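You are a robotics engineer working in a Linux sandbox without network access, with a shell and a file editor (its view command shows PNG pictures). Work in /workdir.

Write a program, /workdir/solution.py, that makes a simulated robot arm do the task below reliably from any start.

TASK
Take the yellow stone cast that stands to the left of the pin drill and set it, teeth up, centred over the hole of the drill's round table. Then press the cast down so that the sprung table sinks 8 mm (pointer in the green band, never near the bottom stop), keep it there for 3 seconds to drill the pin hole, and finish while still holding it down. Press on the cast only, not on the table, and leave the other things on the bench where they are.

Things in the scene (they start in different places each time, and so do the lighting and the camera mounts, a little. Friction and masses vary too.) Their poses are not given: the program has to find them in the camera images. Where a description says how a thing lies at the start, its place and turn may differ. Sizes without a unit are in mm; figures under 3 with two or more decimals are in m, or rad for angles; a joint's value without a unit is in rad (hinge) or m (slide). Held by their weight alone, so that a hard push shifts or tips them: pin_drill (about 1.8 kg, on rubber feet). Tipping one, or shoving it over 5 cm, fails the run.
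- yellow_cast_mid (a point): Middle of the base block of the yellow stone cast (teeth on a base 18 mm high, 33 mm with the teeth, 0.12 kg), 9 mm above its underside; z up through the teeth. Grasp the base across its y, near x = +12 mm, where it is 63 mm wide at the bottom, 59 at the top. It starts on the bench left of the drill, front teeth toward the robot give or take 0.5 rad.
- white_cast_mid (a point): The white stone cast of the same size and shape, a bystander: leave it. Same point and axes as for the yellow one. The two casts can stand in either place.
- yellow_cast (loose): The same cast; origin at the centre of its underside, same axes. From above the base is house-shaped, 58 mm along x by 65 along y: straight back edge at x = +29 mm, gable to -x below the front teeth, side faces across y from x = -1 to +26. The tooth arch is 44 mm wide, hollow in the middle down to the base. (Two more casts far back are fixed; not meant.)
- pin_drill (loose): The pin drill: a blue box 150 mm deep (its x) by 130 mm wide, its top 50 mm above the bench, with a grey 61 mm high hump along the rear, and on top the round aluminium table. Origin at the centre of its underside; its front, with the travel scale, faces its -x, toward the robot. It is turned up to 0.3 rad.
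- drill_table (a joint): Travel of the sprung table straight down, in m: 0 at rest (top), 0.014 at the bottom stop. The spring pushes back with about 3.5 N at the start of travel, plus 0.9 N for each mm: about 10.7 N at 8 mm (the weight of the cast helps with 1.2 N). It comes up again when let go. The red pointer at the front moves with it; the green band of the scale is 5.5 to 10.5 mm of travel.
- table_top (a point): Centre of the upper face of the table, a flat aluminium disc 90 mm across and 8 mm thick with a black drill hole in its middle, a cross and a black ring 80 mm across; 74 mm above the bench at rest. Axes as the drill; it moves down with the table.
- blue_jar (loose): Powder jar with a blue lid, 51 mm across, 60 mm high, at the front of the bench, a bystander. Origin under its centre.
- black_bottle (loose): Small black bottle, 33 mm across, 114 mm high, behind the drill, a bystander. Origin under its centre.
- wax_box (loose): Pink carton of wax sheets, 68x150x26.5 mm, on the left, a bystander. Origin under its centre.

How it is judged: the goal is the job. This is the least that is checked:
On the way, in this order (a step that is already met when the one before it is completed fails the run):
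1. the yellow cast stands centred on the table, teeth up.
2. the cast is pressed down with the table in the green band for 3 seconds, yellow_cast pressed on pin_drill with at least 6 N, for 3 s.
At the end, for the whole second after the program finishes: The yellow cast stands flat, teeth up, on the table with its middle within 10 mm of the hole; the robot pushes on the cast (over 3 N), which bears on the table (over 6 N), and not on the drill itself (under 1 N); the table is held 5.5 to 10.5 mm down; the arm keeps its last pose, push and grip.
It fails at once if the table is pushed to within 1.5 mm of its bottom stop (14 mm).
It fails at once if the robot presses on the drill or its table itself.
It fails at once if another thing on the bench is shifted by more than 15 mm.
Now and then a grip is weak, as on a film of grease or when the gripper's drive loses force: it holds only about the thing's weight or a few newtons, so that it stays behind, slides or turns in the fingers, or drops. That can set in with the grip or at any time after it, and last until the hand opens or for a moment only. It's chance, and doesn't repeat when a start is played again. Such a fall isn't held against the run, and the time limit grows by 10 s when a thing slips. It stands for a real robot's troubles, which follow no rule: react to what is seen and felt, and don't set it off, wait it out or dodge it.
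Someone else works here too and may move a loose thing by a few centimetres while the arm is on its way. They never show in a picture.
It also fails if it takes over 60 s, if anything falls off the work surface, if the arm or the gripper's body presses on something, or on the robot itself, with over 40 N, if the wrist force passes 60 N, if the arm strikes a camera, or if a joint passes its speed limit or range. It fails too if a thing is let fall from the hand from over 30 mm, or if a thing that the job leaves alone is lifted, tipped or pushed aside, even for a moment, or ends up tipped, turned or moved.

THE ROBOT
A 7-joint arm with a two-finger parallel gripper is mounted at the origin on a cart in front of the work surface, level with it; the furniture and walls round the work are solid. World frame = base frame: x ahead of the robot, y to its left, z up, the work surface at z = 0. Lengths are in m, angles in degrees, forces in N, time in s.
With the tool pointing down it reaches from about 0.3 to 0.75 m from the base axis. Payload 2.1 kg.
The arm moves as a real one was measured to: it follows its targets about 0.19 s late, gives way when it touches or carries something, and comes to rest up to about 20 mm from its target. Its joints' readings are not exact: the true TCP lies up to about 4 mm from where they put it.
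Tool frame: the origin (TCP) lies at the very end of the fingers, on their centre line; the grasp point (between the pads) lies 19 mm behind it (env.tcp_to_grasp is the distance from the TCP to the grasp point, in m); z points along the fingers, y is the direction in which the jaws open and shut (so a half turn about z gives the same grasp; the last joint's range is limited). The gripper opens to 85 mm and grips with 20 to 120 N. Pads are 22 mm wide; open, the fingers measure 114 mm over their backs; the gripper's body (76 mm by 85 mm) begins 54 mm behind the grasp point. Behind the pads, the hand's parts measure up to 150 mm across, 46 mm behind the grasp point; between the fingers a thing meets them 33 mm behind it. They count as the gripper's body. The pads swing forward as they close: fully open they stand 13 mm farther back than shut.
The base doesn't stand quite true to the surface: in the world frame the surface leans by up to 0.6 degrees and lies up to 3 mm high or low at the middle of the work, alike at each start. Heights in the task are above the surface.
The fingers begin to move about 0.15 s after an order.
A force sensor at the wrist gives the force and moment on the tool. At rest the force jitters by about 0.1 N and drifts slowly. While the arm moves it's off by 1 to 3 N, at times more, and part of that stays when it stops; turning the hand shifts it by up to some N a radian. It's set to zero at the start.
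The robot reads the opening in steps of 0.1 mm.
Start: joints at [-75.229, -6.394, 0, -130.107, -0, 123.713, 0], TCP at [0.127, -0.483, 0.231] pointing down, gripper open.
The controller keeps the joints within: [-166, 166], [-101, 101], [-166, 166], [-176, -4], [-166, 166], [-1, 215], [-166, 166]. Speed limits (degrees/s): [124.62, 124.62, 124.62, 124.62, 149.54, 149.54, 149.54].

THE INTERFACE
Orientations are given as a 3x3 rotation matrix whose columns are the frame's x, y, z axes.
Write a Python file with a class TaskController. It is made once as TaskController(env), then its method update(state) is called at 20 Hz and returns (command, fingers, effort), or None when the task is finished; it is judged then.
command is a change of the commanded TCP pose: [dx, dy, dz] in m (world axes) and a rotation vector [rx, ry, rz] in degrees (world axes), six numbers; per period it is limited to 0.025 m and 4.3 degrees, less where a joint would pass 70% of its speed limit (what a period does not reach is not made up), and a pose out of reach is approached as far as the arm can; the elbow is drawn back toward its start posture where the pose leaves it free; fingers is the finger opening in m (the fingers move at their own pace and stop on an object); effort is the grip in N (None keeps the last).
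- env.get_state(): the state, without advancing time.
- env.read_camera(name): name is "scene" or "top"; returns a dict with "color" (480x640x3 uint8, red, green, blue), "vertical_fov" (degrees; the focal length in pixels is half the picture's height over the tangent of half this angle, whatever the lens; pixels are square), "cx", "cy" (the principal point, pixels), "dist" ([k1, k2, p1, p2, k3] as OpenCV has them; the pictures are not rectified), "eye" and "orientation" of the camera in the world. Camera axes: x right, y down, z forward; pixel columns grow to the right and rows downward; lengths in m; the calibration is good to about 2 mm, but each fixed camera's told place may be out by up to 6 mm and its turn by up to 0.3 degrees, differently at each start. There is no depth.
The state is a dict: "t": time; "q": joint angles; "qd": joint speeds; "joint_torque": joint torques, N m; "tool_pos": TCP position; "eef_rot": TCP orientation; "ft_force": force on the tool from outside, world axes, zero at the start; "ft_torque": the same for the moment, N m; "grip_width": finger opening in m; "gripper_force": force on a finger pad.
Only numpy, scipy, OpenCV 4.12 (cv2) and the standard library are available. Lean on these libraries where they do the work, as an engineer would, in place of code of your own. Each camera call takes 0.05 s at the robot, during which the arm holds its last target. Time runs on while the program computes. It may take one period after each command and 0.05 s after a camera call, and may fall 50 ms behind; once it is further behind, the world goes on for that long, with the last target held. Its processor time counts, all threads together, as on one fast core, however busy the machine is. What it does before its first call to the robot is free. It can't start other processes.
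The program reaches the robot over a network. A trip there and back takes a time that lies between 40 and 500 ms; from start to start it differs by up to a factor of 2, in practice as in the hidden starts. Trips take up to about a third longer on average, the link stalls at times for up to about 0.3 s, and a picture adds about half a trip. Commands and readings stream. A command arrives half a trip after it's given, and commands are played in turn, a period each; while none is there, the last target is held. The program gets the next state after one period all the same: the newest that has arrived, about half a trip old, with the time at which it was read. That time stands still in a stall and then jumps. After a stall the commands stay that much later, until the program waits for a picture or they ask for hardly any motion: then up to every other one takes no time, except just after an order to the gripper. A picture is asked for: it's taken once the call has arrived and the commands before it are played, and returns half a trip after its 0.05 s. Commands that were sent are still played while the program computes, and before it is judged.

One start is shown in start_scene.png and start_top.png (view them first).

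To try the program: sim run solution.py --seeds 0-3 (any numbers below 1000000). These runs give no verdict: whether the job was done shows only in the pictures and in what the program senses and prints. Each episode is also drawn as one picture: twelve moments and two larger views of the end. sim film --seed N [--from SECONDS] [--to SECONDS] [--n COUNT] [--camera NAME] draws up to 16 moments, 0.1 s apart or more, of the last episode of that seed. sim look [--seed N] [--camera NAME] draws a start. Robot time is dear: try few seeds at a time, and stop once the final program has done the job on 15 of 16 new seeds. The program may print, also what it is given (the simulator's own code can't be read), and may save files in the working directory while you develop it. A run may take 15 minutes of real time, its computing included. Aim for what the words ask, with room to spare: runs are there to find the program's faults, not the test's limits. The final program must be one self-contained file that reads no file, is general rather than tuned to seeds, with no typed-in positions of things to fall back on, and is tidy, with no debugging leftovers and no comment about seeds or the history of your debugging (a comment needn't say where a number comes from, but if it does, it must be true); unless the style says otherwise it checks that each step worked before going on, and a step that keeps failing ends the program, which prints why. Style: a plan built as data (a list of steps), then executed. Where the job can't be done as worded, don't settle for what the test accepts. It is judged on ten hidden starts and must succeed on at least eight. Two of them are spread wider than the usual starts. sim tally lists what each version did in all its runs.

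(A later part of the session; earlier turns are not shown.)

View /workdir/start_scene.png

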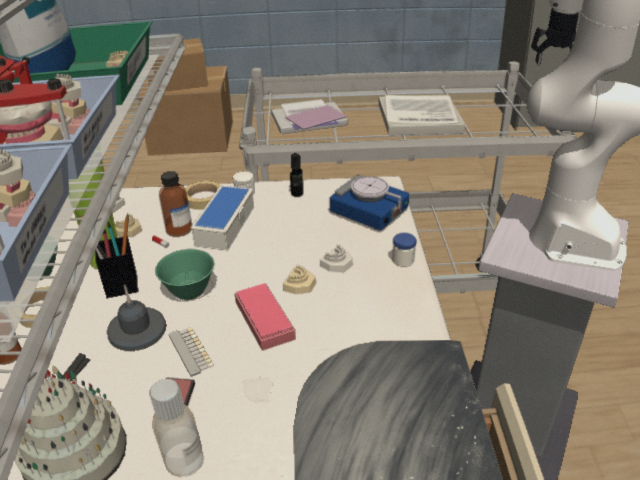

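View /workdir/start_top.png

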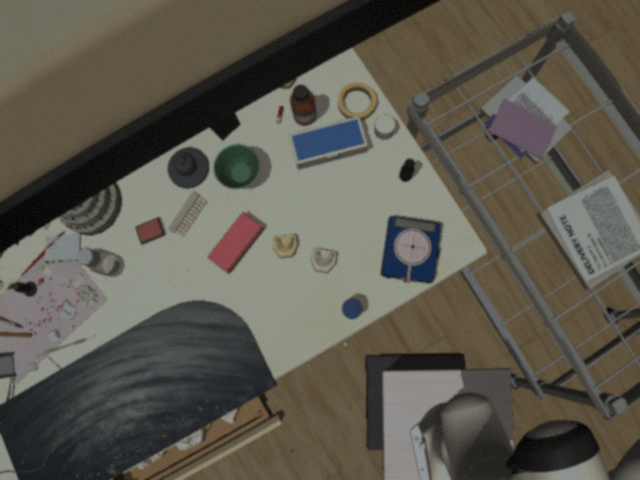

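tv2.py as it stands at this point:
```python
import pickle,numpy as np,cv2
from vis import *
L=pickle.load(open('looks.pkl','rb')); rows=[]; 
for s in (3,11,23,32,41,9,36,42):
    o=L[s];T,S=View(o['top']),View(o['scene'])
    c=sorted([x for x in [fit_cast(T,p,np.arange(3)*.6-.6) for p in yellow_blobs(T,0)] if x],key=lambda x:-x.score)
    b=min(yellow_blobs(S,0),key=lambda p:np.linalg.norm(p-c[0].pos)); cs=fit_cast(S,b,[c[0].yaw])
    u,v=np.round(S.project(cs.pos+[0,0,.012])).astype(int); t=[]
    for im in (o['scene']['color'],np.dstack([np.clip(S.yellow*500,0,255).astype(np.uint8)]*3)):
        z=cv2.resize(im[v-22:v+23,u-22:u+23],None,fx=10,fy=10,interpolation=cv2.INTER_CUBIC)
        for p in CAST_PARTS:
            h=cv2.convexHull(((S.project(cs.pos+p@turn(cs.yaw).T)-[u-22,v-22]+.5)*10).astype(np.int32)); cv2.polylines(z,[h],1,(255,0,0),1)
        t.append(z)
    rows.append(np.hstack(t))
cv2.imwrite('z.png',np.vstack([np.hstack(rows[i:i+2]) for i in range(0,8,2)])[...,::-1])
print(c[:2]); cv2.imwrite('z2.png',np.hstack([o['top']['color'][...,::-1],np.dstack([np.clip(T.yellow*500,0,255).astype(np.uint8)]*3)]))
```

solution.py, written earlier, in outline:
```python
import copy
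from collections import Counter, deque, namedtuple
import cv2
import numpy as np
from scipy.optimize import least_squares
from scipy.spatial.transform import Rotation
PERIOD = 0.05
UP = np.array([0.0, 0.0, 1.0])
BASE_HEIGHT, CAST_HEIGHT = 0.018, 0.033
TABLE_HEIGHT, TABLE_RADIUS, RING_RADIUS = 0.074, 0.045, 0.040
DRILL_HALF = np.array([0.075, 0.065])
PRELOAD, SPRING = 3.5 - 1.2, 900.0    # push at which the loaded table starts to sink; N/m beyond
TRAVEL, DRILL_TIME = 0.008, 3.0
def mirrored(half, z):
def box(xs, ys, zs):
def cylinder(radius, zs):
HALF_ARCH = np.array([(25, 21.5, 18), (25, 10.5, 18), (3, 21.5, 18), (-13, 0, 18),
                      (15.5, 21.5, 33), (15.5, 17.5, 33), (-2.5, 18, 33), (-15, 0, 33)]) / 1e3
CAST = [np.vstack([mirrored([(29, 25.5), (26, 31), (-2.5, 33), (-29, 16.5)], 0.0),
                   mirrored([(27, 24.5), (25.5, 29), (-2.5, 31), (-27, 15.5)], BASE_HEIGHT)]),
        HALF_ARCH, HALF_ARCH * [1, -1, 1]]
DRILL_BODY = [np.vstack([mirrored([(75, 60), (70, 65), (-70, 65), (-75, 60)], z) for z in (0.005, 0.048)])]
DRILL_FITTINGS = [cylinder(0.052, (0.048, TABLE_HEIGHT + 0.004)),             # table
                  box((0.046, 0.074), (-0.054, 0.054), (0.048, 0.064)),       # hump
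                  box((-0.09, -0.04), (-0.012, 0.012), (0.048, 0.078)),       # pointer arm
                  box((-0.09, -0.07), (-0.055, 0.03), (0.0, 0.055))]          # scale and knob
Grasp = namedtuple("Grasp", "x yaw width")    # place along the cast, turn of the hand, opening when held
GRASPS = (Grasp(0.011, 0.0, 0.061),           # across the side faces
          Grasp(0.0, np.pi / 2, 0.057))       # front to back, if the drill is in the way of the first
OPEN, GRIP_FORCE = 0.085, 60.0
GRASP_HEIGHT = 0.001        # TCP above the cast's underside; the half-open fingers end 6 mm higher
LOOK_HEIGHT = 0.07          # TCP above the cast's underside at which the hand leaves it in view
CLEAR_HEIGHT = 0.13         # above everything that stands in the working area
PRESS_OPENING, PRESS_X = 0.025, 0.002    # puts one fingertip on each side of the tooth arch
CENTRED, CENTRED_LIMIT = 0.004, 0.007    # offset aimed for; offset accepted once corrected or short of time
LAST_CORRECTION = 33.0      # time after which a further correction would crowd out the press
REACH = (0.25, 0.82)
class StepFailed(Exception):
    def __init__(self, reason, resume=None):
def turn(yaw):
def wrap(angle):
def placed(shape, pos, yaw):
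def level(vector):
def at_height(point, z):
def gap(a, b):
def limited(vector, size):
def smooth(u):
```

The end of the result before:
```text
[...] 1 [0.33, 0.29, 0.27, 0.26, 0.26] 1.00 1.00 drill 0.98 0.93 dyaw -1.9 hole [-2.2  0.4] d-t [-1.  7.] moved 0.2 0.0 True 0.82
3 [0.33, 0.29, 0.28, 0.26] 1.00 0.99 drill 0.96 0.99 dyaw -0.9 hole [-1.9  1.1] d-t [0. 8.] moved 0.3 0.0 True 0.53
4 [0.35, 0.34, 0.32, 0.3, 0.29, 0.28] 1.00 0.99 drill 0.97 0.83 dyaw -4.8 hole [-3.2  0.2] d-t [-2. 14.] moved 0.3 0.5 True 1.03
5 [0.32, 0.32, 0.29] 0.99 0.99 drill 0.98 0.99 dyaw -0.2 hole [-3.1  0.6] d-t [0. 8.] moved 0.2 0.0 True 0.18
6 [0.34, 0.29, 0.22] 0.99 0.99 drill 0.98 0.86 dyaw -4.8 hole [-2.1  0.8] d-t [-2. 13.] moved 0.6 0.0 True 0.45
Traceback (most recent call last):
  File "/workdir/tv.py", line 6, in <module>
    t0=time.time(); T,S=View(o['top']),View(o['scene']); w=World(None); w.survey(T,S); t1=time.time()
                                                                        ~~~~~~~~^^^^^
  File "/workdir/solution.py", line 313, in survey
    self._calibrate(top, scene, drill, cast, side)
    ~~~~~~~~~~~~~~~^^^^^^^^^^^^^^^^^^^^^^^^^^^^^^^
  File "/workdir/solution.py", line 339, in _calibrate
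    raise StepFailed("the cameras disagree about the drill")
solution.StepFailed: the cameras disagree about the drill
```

```bash
cd /workdir; cat > tv2.py <<'E'
import pickle,numpy as np,cv2
from solution import *
L=pickle.load(open('looks.pkl','rb')); rows=[]; 
for s in (0,4,6,7,11,12,20,3):
    o=L[s];T,S=View(o['top']),View(o['scene'])
    d=find_drill(T); b=fit_drill(S,d.pos,d.yaw); h=find_hole(S,b.pos); print(s,b.score,[(round(float(a),2),np.round(p*1e3)) for a,p in yellow_patches(T,0)])
    u,v=np.round(S.project(d.pos+[0,0,.03])).astype(int); t=[]
    for im in (o['scene']['color'],np.dstack([np.clip(S.blue*150,0,255).astype(np.uint8)]*3)):
        z=cv2.resize(im[v-36:v+36,u-48:u+48],None,fx=5,fy=5,interpolation=cv2.INTER_CUBIC)
        for p,col in ((placed(DRILL_BODY,b.pos,b.yaw)[0],(255,0,0)),(placed(DRILL_BODY,level(h),d.yaw)[0],(0,255,0))):
            hh=cv2.convexHull(((S.project(p)-[u-48,v-36]+.5)*5).astype(np.int32)); cv2.polylines(z,[hh],1,col,1)
        t.append(z)
    rows.append(np.hstack(t))
cv2.imwrite('z.png',np.vstack([np.hstack(rows[i:i+2]) for i in range(0,8,2)])[...,::-1])
E
OMP_NUM_THREADS=1 python3 tv2.py
```

View /workdir/z.png

```text
0 0.9533300994791538 [(0.33, array([ 318., -426.,   -0.])), (0.32, array([ 378., -513.,   -0.])), (0.3, array([ 663., -207.,   -0.])), (0.29, array([613., -10.,  -0.])), (0.28, array([471., -82.,  -0.])), (0.26, array([452., 323.,  -0.]))]
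4 0.8263812580728751 [(0.35, array([ 318., -423.,   -0.])), (0.34, array([ 379., -506.,   -0.])), (0.32, array([ 664., -207.,   -0.])), (0.3, array([613.,  -9.,  -0.])), (0.29, array([470., -81.,  -0.])), (0.28, array([495., 359.,  -0.]))]
6 0.8739569511947377 [(0.34, array([ 377., -523.,   -0.])), (0.29, array([611., -14.,  -0.])), (0.22, array([374., 351.,  -0.]))]
7 0.652062561973043 [(0.35, array([ 307., -441.,   -0.])), (0.34, array([ 360., -540.,   -0.])), (0.31, array([ 662., -216.,   -0.])), (0.31, array([549., 295.,  -0.])), (0.29, array([610., -11.,  -0.])), (0.27, array([463., -86.,  -0.])), (0.24, array([ 491., -100.,   -0.]))]
Traceback (most recent call last):
  File "/workdir/tv2.py", line 10, in <module>
    for p,col in ((placed(DRILL_BODY,b.pos,b.yaw)[0],(255,0,0)),(placed(DRILL_BODY,level(h),d.yaw)[0],(0,255,0))):
                                                                                   ~~~~~^^^
  File "/workdir/solution.py", line 92, in level
    return vector * [1, 1, 0]
           ~~~~~~~^~~~~~~~~~~
TypeError: can't multiply sequence by non-int of type 'NoneType'
```

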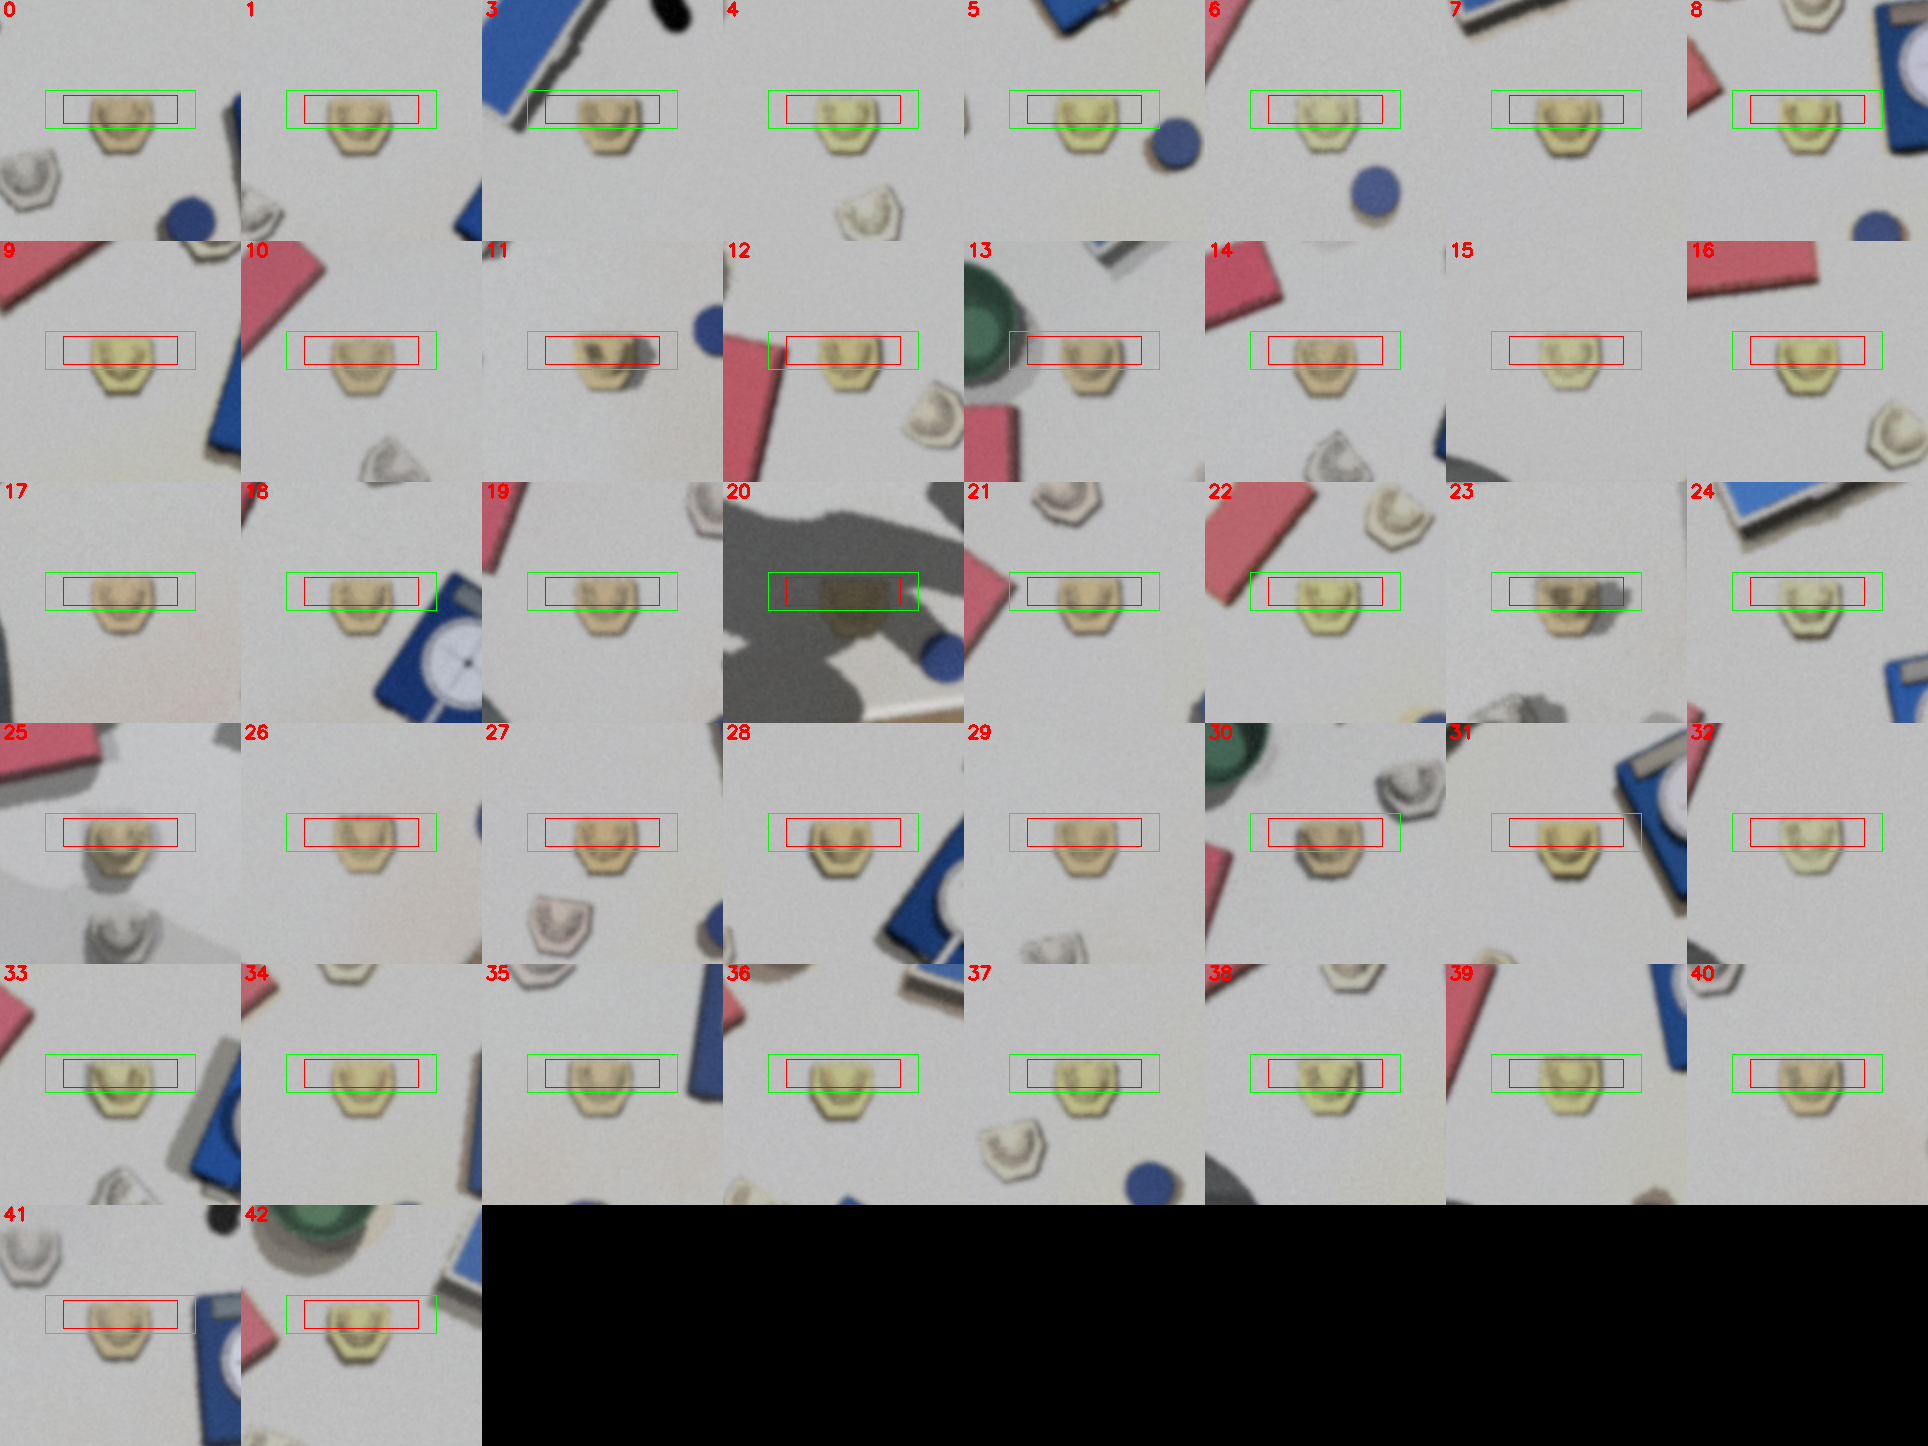

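```bash
cd /workdir; sed -i 's/h=find_hole(S,b.pos)/h=find_hole(S,d.pos); h=d.pos if h is None else h/' tv2.py; OMP_NUM_THREADS=1 python3 tv2.py | cut -c1-30
```

View /workdir/z.png

```text
0 0.9533300994791538 [(0.33, a
4 0.8263812580728751 [(0.35, a
6 0.8739569511947377 [(0.34, a
7 0.652062561973043 [(0.35, ar
11 0.9826041434327795 [(0.3, a
12 0.4078527569741861 [(0.36, 
20 0.993908310473133 [(0.31, a
3 0.9900132166123263 [(0.33, a
```

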